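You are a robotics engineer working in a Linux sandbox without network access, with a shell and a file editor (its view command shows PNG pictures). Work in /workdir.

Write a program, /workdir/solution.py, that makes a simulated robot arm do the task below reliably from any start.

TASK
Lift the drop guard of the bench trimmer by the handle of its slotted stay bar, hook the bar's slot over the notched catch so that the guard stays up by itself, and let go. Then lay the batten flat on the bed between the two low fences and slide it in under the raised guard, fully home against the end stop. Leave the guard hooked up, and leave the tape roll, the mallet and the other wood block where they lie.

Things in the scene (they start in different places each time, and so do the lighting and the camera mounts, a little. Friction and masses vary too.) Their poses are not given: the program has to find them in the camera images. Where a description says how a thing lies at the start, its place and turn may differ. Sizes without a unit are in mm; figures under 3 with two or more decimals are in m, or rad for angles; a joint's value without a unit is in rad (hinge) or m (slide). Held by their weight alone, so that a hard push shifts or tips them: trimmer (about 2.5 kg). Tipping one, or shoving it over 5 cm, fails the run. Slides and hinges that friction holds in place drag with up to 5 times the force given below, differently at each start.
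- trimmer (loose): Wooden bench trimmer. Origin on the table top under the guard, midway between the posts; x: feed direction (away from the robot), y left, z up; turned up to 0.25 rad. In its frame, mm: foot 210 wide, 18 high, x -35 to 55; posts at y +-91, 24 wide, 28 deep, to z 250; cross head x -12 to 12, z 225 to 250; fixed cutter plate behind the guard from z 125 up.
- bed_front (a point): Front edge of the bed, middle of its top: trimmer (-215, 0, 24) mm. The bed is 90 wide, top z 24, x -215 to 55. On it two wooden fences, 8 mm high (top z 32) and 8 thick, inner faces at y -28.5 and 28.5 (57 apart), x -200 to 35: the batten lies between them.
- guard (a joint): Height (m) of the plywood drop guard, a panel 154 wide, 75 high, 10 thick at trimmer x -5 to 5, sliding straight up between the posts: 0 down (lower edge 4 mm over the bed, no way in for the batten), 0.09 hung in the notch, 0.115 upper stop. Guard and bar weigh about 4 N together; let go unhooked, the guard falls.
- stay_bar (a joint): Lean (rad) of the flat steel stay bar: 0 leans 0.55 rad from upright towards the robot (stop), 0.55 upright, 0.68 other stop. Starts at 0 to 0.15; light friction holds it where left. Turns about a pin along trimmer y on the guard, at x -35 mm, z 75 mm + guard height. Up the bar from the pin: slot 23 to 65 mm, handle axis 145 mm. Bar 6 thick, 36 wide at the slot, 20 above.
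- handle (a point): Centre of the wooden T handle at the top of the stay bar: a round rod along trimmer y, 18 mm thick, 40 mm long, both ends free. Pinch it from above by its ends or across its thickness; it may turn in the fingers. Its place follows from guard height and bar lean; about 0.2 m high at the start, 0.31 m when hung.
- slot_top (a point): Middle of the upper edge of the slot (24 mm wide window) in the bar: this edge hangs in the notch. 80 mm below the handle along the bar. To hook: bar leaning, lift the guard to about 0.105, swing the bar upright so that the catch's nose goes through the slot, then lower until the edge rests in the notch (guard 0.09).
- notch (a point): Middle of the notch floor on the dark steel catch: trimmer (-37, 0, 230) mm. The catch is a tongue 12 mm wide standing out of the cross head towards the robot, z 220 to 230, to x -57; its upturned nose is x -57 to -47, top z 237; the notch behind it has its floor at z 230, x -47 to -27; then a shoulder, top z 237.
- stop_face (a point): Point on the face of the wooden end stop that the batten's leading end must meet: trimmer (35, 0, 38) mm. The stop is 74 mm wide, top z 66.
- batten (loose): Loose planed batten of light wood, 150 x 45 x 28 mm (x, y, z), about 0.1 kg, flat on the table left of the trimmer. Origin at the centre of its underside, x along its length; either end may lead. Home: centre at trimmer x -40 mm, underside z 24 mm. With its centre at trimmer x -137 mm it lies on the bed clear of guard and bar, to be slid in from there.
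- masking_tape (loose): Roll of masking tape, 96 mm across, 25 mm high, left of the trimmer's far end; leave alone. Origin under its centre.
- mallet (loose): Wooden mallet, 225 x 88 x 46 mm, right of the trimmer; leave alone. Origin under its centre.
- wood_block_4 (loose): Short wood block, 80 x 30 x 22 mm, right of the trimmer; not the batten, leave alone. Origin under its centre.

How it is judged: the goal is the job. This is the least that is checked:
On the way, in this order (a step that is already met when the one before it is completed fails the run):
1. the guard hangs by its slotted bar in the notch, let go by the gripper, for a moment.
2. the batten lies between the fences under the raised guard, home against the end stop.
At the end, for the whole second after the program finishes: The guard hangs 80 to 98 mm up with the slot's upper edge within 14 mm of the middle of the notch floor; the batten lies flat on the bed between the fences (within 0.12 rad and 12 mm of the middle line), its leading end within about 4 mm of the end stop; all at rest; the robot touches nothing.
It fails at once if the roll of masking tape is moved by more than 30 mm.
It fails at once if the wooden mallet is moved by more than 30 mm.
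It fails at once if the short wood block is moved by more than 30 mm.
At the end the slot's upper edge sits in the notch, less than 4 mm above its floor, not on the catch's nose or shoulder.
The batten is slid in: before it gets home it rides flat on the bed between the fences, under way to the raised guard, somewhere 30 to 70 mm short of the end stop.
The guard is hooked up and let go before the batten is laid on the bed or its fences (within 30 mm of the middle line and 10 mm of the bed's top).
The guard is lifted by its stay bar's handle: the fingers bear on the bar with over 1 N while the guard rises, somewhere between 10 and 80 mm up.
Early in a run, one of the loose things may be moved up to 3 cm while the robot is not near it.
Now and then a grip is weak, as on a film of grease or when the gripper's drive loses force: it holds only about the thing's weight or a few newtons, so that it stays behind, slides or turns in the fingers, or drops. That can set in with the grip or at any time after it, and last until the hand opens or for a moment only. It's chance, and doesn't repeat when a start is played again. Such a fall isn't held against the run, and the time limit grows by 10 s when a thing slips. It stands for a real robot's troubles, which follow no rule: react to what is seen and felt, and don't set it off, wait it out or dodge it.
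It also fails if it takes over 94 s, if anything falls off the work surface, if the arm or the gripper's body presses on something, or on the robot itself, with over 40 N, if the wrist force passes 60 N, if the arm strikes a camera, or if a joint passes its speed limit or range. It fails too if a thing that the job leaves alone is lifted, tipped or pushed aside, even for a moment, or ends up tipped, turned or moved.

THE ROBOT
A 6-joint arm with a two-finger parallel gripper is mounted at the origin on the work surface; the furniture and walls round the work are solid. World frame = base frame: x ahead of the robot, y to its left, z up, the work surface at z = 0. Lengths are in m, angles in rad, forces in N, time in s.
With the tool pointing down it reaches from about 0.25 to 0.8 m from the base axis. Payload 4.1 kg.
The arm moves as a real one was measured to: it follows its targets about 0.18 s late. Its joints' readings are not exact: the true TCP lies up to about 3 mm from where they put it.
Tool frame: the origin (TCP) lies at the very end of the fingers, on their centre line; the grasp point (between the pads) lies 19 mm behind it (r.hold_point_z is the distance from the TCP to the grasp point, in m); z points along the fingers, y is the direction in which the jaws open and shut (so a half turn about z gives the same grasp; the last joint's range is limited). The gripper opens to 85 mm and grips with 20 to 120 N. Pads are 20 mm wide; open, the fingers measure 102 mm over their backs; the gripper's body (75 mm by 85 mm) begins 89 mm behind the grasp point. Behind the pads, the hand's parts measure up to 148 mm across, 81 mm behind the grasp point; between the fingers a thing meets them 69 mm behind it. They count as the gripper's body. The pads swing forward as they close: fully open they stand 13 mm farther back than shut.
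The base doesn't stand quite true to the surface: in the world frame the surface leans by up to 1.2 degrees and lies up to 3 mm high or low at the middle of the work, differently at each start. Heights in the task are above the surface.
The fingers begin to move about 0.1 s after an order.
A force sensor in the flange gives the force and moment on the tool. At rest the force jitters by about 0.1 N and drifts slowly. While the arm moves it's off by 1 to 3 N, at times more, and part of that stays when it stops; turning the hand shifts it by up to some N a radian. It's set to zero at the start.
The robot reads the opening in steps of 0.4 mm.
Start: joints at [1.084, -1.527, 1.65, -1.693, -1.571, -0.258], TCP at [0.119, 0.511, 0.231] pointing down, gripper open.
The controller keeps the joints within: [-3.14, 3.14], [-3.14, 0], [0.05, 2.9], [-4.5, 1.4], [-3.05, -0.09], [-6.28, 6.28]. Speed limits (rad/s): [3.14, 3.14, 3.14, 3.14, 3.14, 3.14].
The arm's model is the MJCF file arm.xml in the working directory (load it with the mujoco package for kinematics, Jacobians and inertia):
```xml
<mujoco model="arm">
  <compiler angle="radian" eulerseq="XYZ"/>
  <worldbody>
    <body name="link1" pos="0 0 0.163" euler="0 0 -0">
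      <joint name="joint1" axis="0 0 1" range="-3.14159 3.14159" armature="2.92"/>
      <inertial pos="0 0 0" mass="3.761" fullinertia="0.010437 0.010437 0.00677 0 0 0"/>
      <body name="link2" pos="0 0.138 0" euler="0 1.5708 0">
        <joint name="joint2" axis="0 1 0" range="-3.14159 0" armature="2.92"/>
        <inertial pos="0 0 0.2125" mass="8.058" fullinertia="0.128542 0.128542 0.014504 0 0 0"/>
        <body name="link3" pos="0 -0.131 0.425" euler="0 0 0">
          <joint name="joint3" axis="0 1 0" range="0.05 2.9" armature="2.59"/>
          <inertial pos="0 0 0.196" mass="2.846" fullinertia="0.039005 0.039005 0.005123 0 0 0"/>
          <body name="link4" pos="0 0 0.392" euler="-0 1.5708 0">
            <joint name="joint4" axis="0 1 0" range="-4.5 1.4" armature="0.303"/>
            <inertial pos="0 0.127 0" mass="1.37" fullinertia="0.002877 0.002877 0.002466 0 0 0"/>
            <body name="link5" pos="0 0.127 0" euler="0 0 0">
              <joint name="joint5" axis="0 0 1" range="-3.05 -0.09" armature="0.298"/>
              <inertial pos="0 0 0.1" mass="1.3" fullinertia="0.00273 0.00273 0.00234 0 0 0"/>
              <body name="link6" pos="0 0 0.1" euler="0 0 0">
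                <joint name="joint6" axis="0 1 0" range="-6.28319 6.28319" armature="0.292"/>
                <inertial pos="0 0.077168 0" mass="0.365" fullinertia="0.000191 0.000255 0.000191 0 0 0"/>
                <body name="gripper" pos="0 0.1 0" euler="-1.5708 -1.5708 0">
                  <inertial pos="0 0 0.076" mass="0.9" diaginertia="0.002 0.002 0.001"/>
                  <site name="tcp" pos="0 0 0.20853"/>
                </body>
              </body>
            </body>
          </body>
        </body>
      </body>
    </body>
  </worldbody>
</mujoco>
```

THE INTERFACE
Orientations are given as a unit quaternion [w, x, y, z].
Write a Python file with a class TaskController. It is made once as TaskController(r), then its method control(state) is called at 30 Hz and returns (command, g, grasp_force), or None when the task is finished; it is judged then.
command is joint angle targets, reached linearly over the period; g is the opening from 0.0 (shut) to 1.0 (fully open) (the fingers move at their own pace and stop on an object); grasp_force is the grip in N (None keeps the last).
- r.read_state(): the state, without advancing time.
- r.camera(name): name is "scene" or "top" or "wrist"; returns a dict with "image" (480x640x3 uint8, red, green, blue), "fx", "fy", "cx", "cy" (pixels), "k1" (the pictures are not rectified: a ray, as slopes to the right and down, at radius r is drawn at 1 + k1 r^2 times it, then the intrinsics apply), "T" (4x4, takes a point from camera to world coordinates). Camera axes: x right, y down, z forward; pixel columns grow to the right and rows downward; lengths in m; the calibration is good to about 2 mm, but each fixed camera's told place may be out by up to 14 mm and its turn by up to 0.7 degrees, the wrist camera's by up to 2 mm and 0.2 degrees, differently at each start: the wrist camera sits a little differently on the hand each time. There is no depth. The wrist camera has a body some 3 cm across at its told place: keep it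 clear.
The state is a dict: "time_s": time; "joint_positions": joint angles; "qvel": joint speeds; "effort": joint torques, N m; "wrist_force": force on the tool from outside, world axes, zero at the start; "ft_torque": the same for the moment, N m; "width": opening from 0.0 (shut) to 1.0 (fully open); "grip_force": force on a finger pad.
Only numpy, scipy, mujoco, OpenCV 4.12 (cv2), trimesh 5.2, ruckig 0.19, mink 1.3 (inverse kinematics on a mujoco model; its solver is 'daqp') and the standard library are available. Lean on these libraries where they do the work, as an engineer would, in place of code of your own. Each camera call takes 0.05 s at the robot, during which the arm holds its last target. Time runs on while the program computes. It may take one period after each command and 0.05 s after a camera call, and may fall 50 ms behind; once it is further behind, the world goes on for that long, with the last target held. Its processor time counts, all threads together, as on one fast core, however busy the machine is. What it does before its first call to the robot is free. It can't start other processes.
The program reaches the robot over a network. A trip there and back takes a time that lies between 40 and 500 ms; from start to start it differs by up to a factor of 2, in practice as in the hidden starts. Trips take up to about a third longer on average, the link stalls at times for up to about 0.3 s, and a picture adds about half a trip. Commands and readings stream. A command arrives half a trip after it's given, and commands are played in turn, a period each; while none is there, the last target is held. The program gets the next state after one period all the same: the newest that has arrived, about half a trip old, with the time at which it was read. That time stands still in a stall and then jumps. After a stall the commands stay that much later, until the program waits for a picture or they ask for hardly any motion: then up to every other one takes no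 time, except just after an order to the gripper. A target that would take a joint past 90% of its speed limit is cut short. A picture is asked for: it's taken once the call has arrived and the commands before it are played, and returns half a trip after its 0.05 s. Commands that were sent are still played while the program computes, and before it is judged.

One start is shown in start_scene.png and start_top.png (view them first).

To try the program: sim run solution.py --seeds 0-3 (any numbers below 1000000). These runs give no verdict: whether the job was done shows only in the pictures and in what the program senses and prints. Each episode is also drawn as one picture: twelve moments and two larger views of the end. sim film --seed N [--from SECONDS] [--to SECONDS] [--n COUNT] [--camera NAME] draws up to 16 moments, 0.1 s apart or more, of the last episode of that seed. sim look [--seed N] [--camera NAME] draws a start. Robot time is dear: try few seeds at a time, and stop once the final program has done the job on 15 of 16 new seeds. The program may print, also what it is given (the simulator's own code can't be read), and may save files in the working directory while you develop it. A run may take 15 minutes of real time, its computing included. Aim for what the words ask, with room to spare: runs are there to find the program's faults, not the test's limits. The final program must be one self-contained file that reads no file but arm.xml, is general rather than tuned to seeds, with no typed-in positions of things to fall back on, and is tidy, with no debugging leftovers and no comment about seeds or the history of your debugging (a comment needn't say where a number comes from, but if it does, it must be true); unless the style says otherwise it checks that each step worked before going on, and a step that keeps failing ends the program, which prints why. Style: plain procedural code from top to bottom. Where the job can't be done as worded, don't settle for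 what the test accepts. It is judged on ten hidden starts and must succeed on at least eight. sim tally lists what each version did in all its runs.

View /workdir/start_scene.png

View /workdir/start_top.png

```bash
cd /workdir; ls -la; cat arm.xml | head -5; sim --help; sim run --help; sim film --help; sim look --help; nproc; python -V
```

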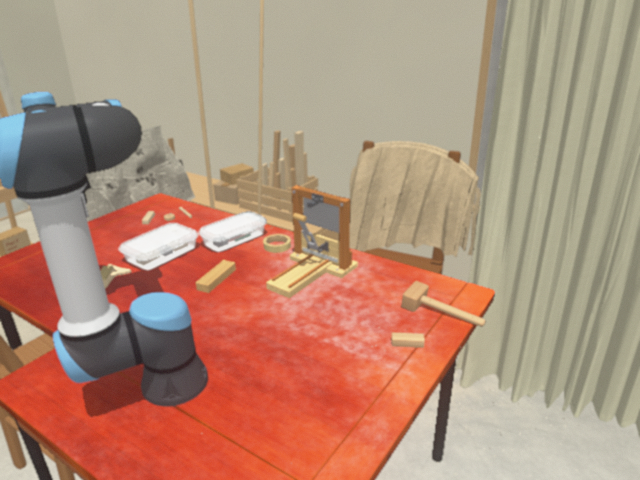

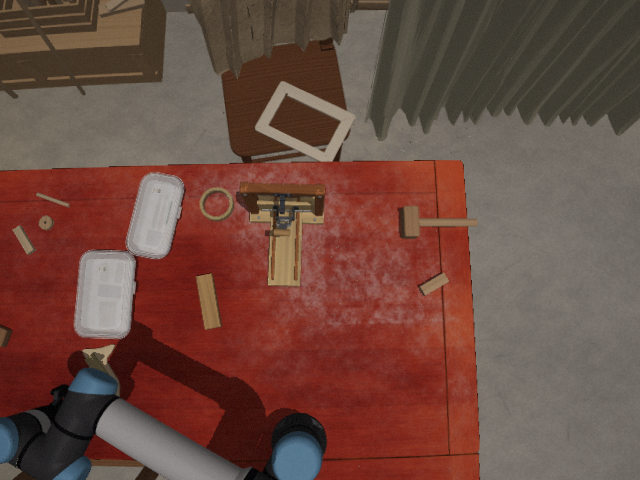

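```text
total 916
drwxr-xr-x  3 agent agent   4096 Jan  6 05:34 .
drwxr-xr-x 23 root  root    4096 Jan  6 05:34 ..
-rw-r--r--  1 agent agent   1909 Jan  1  1970 arm.xml
drwxr-xr-x  2 agent agent   4096 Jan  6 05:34 pics
-rw-r--r--  1 agent agent 440510 Jan  1  1970 start_scene.png
-rw-r--r--  1 agent agent 475320 Jan  1  1970 start_top.png
<mujoco model="arm">
  <compiler angle="radian" eulerseq="XYZ"/>
  <worldbody>
    <body name="link1" pos="0 0 0.163" euler="0 0 -0">
      <joint name="joint1" axis="0 0 1" range="-3.14159 3.14159" armature="2.92"/>
usage: sim [-h] {run,look,film,tally} ...

positional arguments:
  {run,look,film,tally}

options:
  -h, --help            show this help message and exit
usage: sim run [-h] [--seeds SEEDS] [--film] program

positional arguments:
  program

options:
  -h, --help     show this help message and exit
  --seeds SEEDS
  --film
usage: sim film [-h] [--seed SEED] [--from START] [--to STOP] [--n N]
                [--camera CAMERA]

options:
  -h, --help       show this help message and exit
  --seed SEED
  --from START
  --to STOP
  --n N
  --camera CAMERA
usage: sim look [-h] [--seed SEED] [--camera CAMERA]

options:
  -h, --help       show this help message and exit
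  --seed SEED
  --camera CAMERA
4
Python 3.13.15
```

```bash
cd /workdir; for s in 1 2 3 4 5 6; do sim look --seed $s --camera top; done; sim look --seed 1 --camera wrist; sim look --seed 1; ls -la pics . ; sim tally
```

```text
picture: /workdir/pics/look_1.png
picture: /workdir/pics/look_2.png
picture: /workdir/pics/look_3.png
picture: /workdir/pics/look_4.png
picture: /workdir/pics/look_5.png
picture: /workdir/pics/look_6.png
picture: /workdir/pics/look_7.png
picture: /workdir/pics/look_8.png
.:
total 916
drwxr-xr-x  3 agent agent   4096 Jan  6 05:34 .
drwxr-xr-x 23 root  root    4096 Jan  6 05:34 ..
-rw-r--r--  1 agent agent   1909 Jan  1  1970 arm.xml
drwxr-xr-x  2 agent agent   4096 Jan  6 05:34 pics
-rw-r--r--  1 agent agent 440510 Jan  1  1970 start_scene.png
-rw-r--r--  1 agent agent 475320 Jan  1  1970 start_top.png

pics:
total 3736
drwxr-xr-x 2 agent agent   4096 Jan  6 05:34 .
drwxr-xr-x 3 agent agent   4096 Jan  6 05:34 ..
-rw-r--r-- 1 agent agent 480045 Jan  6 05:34 look_1.png
-rw-r--r-- 1 agent agent 489497 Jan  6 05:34 look_2.png
-rw-r--r-- 1 agent agent 481042 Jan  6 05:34 look_3.png
-rw-r--r-- 1 agent agent 484312 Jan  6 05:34 look_4.png
-rw-r--r-- 1 agent agent 484668 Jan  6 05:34 look_5.png
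-rw-r--r-- 1 agent agent 476531 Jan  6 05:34 look_6.png
-rw-r--r-- 1 agent agent 448461 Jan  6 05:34 look_7.png
-rw-r--r-- 1 agent agent 452021 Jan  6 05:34 look_8.png
no runs yet
```

```bash
cd /workdir; python -c "
import cv2,numpy as np
im=[cv2.imread(f'pics/look_{i}.png') for i in range(1,7)]
print(im[0].shape)
cv2.imwrite('/tmp/m.png',np.vstack([np.hstack(im[:3]),np.hstack(im[3:])]))
"
```

View /tmp/m.png

View /workdir/pics/look_7.png

```text
(480, 640, 3)
```

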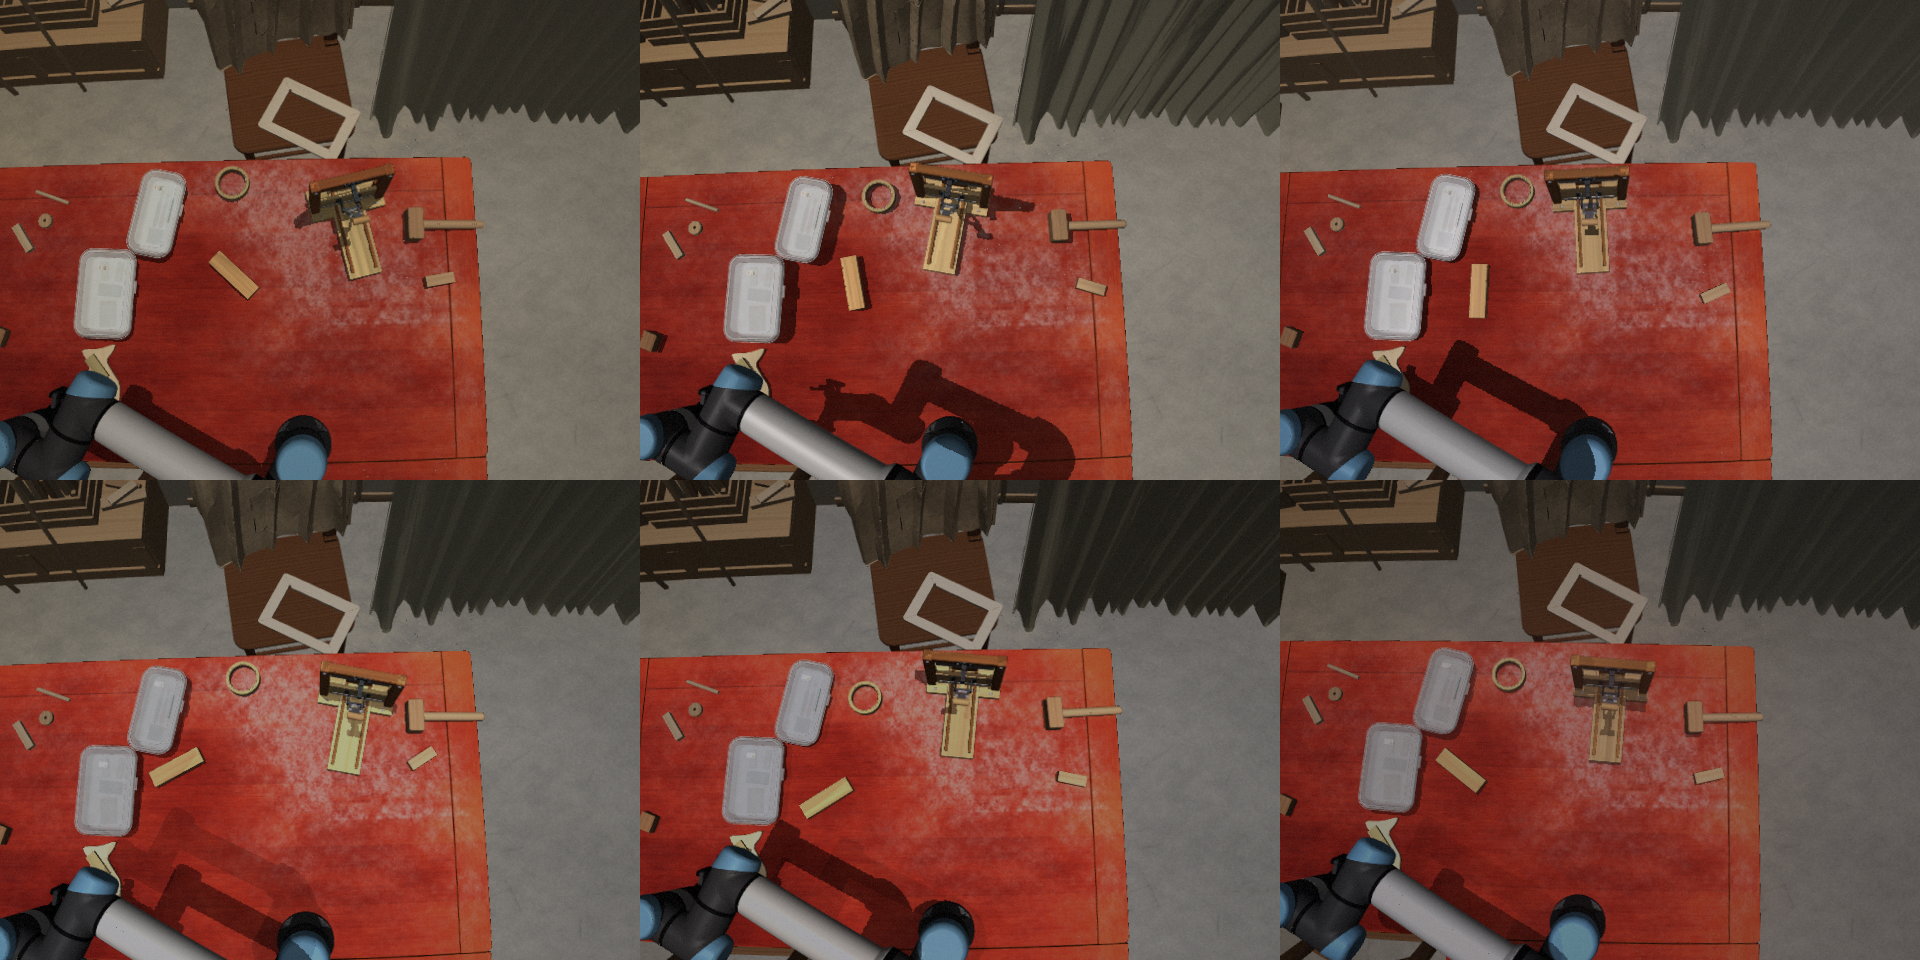

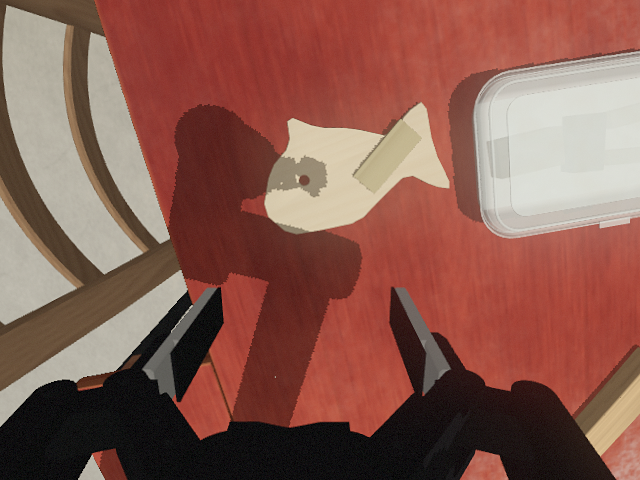

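```bash
mkdir -p /workdir/dev; cd /workdir; cat > dev/probe0.py <<'E'
import numpy as np, pickle
class TaskController:
    def __init__(s,r):
        s.r=r; s.n=0
        print([a for a in dir(r) if not a.startswith('_')], r.hold_point_z)
    def control(s,st):
        s.n+=1
        if s.n==1:
            print(st); s.q=np.array(st['joint_positions'])
            d={'state':st}
            for c in ('top','scene','wrist'):
                d[c]=s.r.camera(c); print(c,{k:v for k,v in d[c].items() if k!='image'}, s.r.read_state()['time_s'])
            pickle.dump(d,open('dev/p0.pkl','wb'))
        print(s.n,st['time_s'])
        if s.n>8: return None
        return s.q,1.0,None
E
sim run dev/probe0.py --seeds 1
python - <<'E'
import mujoco,pickle,numpy as np
np.set_printoptions(precision=4,suppress=True)
m=mujoco.MjModel.from_xml_path('arm.xml');d=mujoco.MjData(m)
p=pickle.load(open('dev/p0.pkl','rb'))
d.qpos[:]=p['state']['joint_positions'];mujoco.mj_kinematics(m,d)
T=np.eye(4);T[:3,:3]=d.site_xmat[0].reshape(3,3);T[:3,3]=d.site_xpos[0]
print(T);print(np.linalg.inv(T)@p['wrist']['T'])
E
```

```text
seed 1: ran (2.12 s)
  peaks (forces smoothed over 0.04 s; joint_speed as a share of its limit): {'wrist_N': 0.02, 'joint_speed': 0.0}
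  printed:
    ['PlanningError', 'camera', 'hold_point_z', 'read_state'] 0.0188
    {'time_s': 0.0, 'joint_positions': array([ 1.0839  , -1.527096,  1.649604, -1.6932  , -1.5708  , -0.258096]), 'qvel': array([ 6.34305274e-05,  2.39079881e-04, -6.77782268e-04, -2.07276197e-04,
            1.37297205e-03,  7.22829351e-04]), 'effort': array([-4.69026998e-01, -2.45362043e+01, -2.29793483e+01, -2.56465931e+00,
            1.01448191e-02,  3.40164585e-02]), 'wrist_force': array([0., 0., 0.]), 'ft_torque': array([0.00594917, 0.00396588, 0.00224171]), 'grip_force': 0.0, 'width': 1.0019672131147541}
    top {'fx': 524.1994192918563, 'fy': 524.1994192918563, 'cx': 318.2656603555198, 'cy': 244.77057992168162, 'k1': -0.1223923521217979, 'T': array([[-1.88076877e-02, -9.89864232e-01,  1.40766025e-01,
             3.20569717e-01],
           [-9.99823114e-01,  1.86356016e-02, -2.54070859e-03,
            -2.95565587e-02],
           [-1.08302999e-04, -1.40788910e-01, -9.90039631e-01,
             1.43968485e+00],
           [ 0.00000000e+00,  0.00000000e+00,  0.00000000e+00,
             1.00000000e+00]])} 0.125
    scene {'fx': 505.2967072790107, 'fy': 505.2967072790107, 'cx': 317.173787359234, 'cy': 237.69316763601208, 'k1': -0.03199198474765324, 'T': array([[ 0.5792543 , -0.37941976,  0.7214604 , -0.51808775],
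           [-0.8150133 , -0.25355366,  0.52102194, -0.8030858 ],
           [-0.01475709, -0.88980402, -0.4561042 ,  0.82529986],
           [ 0.        ,  0.        ,  0.        ,  1.        ]])} 0.3
    wrist {'fx': 373.85365889238057, 'fy': 373.85365889238057, 'cx': 323.0869050677155, 'cy': 243.92939732121118, 'k1': -0.04596062501039648, 'T': array([[ 9.73931303e-01, -2.18873953e-01, -5.95987385e-02,
             1.43397993e-01],
           [-2.26843088e-01, -9.39917974e-01, -2.55139994e-01,
             5.86113663e-01],
           [-1.74426415e-04,  2.62008388e-01, -9.65065580e-01,
             4.20002441e-01],
           [ 0.00000000e+00,  0.00000000e+00,  0.00000000e+00,
             1.00000000e+00]])} 0.4667
    1 0.0
    2 0.4833
    3 0.5333
    4 0.5583
    5 0.6
    6 0.6333
    7 0.6667
    8 0.6917
    9 0.725
seed 1 drawn, picture: /workdir/pics/film_1_1.png
1 run
[[ 0.2268  0.9739 -0.      0.1191]
 [ 0.9739 -0.2268 -0.0001  0.5113]
 [-0.0001 -0.     -1.      0.2311]
 [ 0.      0.      0.      1.    ]]
[[-0.     -0.9651 -0.2619  0.0784]
 [ 1.      0.     -0.0002  0.0067]
 [ 0.0002 -0.2619  0.9651 -0.1889]
 [ 0.      0.      0.      1.    ]]
```

```bash
cd /workdir; cat > dev/t0.py <<'E'
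import pickle,numpy as np,cv2
p=pickle.load(open('dev/p0.pkl','rb'));c=p['top']
K=np.array([[c['fx'],0,c['cx']],[0,c['fy'],c['cy']],[0,0,1]])
def bp(u,v,z):
    n=cv2.undistortPoints(np.array([[[u,v]]],float),K,np.array([c['k1'],0,0,0]))[0,0]
    d=c['T'][:3,:3]@[*n,1];o=c['T'][:3,3];return o+d*(z-o[2])/d[2]
print(bp(365,276,.024),bp(350,175,.25),bp(233,275,.028),bp(232,183,.025),bp(415,222,.04))
a=cv2.resize(c['image'][150:310,190:430,::-1],None,fx=5,fy=5,interpolation=cv2.INTER_CUBIC)
cv2.imwrite('/tmp/a.png',a)
E
python dev/t0.py
```

View /tmp/a.png

```text
[ 0.43404574 -0.15814854  0.024     ] [ 0.65339971 -0.11005057  0.25      ] [0.44296485 0.19922649 0.028     ] [0.70007925 0.2039027  0.025     ] [ 0.57729991 -0.2979674   0.04      ]
```

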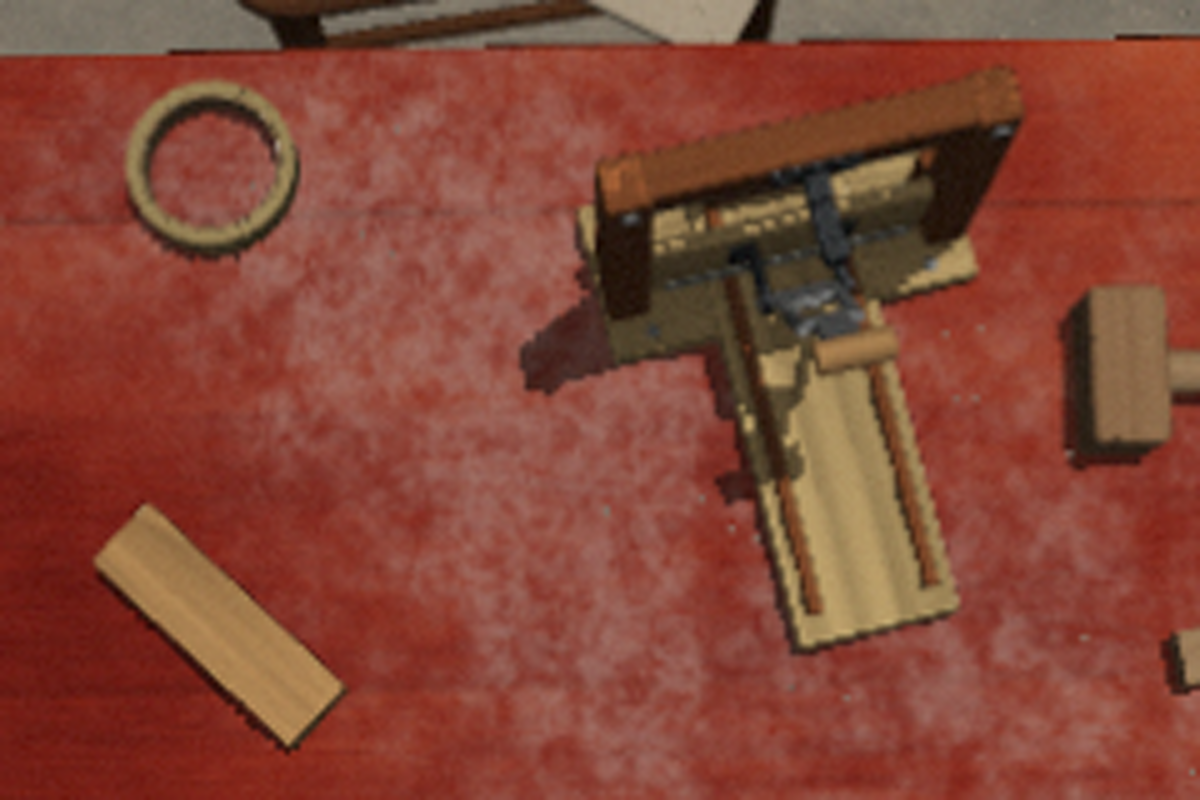

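```bash
cd /workdir; cat > dev/base.py <<'E'
import cv2, mink, mujoco, numpy as np, ruckig
from scipy.spatial.transform import Rotation, Slerp
cv2.setNumThreads(1)
DT=1/30
def pose(xyz=(0,0,0),yaw=0.,pitch=0.):
    T=np.eye(4);T[:3,:3]=Rotation.from_euler('ZY',[yaw,pitch]).as_matrix();T[:3,3]=xyz;return T
def apply(T,p): return np.asarray(p)@T[:3,:3].T+T[:3,3]
def hand(xyz,tilt=0.): return pose(xyz,0,np.pi-tilt)
def project(v,P):
    c=(P-v['T'][:3,3])@v['T'][:3,:3]; s=c[...,:2]/c[...,2:]
    return s*(1+v['k1']*(s*s).sum(-1,keepdims=True))*[v['fx'],v['fy']]+[v['cx'],v['cy']]
def wood(im):
    r,g,b=cv2.split(cv2.GaussianBlur(im.astype(np.float32),(0,0),0.7)+4)
    return np.clip((g/r-0.5)/0.15,0,1)*np.clip(((g-b)/g-0.12)/0.1,0,1)
CELL=0.003
def search(v,rects,z,xr,yr,yaws):
    half=int(np.abs(rects).max()/CELL)+14
    xs=np.arange(xr[0]-half*CELL,xr[1]+half*CELL,CELL);ys=np.arange(yr[0]-half*CELL,yr[1]+half*CELL,CELL)
    X,Y=np.meshgrid(xs,ys,indexing='ij')
    uv=project(v,np.stack([X,Y,np.full_like(X,z)],-1)).astype(np.float32)
    plan=cv2.remap(wood(v['image']),uv,None,cv2.INTER_LINEAR)
    a,b=np.mgrid[-half:half+1,-half:half+1]*CELL
    best=(-1,)
    for yaw in yaws:
        x=a*np.cos(yaw)+b*np.sin(yaw);y=-a*np.sin(yaw)+b*np.cos(yaw)
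        out=np.min([np.maximum(np.maximum(x0-x,x-x1),abs(y)-w) for x0,x1,w in rects],0)
        ins=out<0;rim=(out>0.003)&(out<0.021)
        k=(ins/ins.sum()-rim/rim.sum()).astype(np.float32)
        s=cv2.matchTemplate(plan,k,cv2.TM_CCORR)
        i,j=np.unravel_index(s.argmax(),s.shape)
        best=max(best,(s[i,j],xs[i+half],ys[j+half],yaw))
    return best
TR=[(-.215,.0,.045),(-.035,.0,.105)]
BA=[(-.075,.075,.0225)]
ARM=mujoco.MjModel.from_xml_path('arm.xml');CFG=mink.Configuration(ARM)
TASK=mink.FrameTask('tcp','site',1.,1.)
def fk(q):
    CFG.update(q);return CFG.get_transform_frame_to_world('tcp','site').as_matrix()
def ik(T,q):
    CFG.update(q);TASK.set_target(mink.SE3.from_matrix(T))
    for _ in range(50):
        if np.linalg.norm(TASK.compute_error(CFG))<2e-5:break
        v=mink.solve_ik(CFG,[TASK],1.,'daqp',1e-6);CFG.integrate_inplace(v,min(1,.4/np.abs(v).max()))
    return CFG.q.copy()
def prof(a,b,v,acc,j):
    n=len(a);i=ruckig.InputParameter(n);i.current_position=list(a);i.target_position=list(b)
    i.max_velocity=list(v);i.max_acceleration=list(acc);i.max_jerk=list(j);i.synchronization=ruckig.Synchronization.Phase
    t=ruckig.Trajectory(n);ruckig.Ruckig(n).calculate(i,t)
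    return [np.array(t.at_time(min(x,t.duration))[0]) for x in np.arange(DT,t.duration+DT,DT)]
E
cat > dev/probe1.py <<'E'
import sys;sys.path.insert(0,'dev')
from base import *
import pickle,time
class TaskController:
    def __init__(s,r): s.r=r;s.g=s.run();s.log=[];s.open=1.
    def control(s,st):
        s.st=st;s.log.append((st,getattr(s,'q',None)))
        return next(s.g,None)
    def go(s,T,q=None):
        for q in prof(s.q,ik(T,s.q if q is None else q),[1.2]*5+[2.4],[2.5]*5+[5],[15]*5+[30]):
            s.q=q;yield q,s.open,20
        for _ in range(12): yield s.q,s.open,20
    def run(s):
        s.q=s.st['joint_positions'].copy();V=[s.r.camera('top')]
        t=time.process_time()
        sc,x,y,yaw=search(V[0],TR,.024,(.45,.85),(-.3,.3),np.arange(-.3,.31,.05))
        b=search(V[0],BA,.028,(.25,.75),(y+.1,.5),np.arange(0,np.pi,.1))
        print(sc,x,y,yaw,b,time.process_time()-t)
        T=pose((x,y,0),yaw)
        q0=np.array([-.2,-1.5,1.6,-1.7,-1.57,-3.3])
        for i,(p,tilt,o) in enumerate([((-.168,0,.355),.52,1),((-.12,0,.30),.35,1),((-.11,0,.26),.2,.75),((-.11,0,.26),.0,.75)]):
            s.open=o
            yield from s.go(T@hand(p,tilt),q0 if i==0 else None)
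            V.append(s.r.camera('wrist'));V[-1]['tcp']=fk(s.q);V[-1]['st']=s.r.read_state()
        V.append(s.r.camera('scene'))
        s.open=1
        yield from s.go(pose((b[1],b[2],0),(b[3]+np.pi/2)%np.pi-np.pi/2)@hand((0.03,0,.15)))
        V.append(s.r.camera('wrist'));V[-1]['tcp']=fk(s.q)
        pickle.dump((V,T,b,s.log),open('dev/p1_%d.pkl'%int(V[0]['fx']*1000),'wb'))
E
python - <<'E'
import sys;sys.path.insert(0,'dev')
from base import *
import pickle,time
c=pickle.load(open('dev/p0.pkl','rb'))['top']
W=[]
for i in range(1,7):
    c['image']=cv2.imread(f'pics/look_{i}.png')[...,::-1]
    t=time.process_time()
    a=search(c,TR,.024,(.45,.85),(-.3,.3),np.arange(-.3,.31,.05))
    b=search(c,BA,.028,(.25,.75),(a[2]+.1,.5),np.arange(0,np.pi,.1))
    print(np.round(a,3),np.round(b,3),time.process_time()-t)
    W.append(wood(c['image'])*255)
cv2.imwrite('/tmp/m.png',np.vstack([np.hstack(W[:3]),np.hstack(W[3:])]))
q=ik(pose((.65,-.1,0),.2)@hand((-.168,0,.355),.52),np.array([-.2,-1.5,1.6,-1.7,-1.57,-3.3]));print(q,fk(q))
E
```

View /tmp/m.png

```text
[ 0.694  0.639 -0.114  0.2  ] [0.972 0.445 0.199 0.8  ] 0.06893240199999995
[ 0.721  0.648 -0.018 -0.2  ] [0.958 0.424 0.256 0.2  ] 0.059186724999999996
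[ 0.714  0.651 -0.009  0.05 ] [0.961 0.403 0.295 0.   ] 0.05823431499999998
[ 0.732  0.594 -0.138 -0.2  ] [0.962 0.412 0.355 2.   ] 0.06859235299999988
[ 0.725  0.636 -0.048 -0.1  ] [0.965 0.331 0.325 2.1  ] 0.06605210099999992
[ 0.724  0.624 -0.069 -0.1  ] [0.962 0.403 0.343 0.9  ] 0.06596886099999999
[-0.82218404 -1.90302035  1.82800735 -1.78596356 -1.13298271 -4.09878316] [[-8.50519439e-01 -1.98668802e-01  4.86977813e-01  4.85349507e-01]
 [-1.72410028e-01  9.80066685e-01  9.87120823e-02 -1.33375967e-01]
 [-4.96881742e-01 -3.31325752e-06 -8.67818261e-01  3.55001134e-01]
 [ 0.00000000e+00  0.00000000e+00  0.00000000e+00  1.00000000e+00]]
[ WARN:0@0.794] global loadsave.cpp:1063 imwrite_ Unsupported depth image for selected encoder is fallbacked to CV_8U.
```

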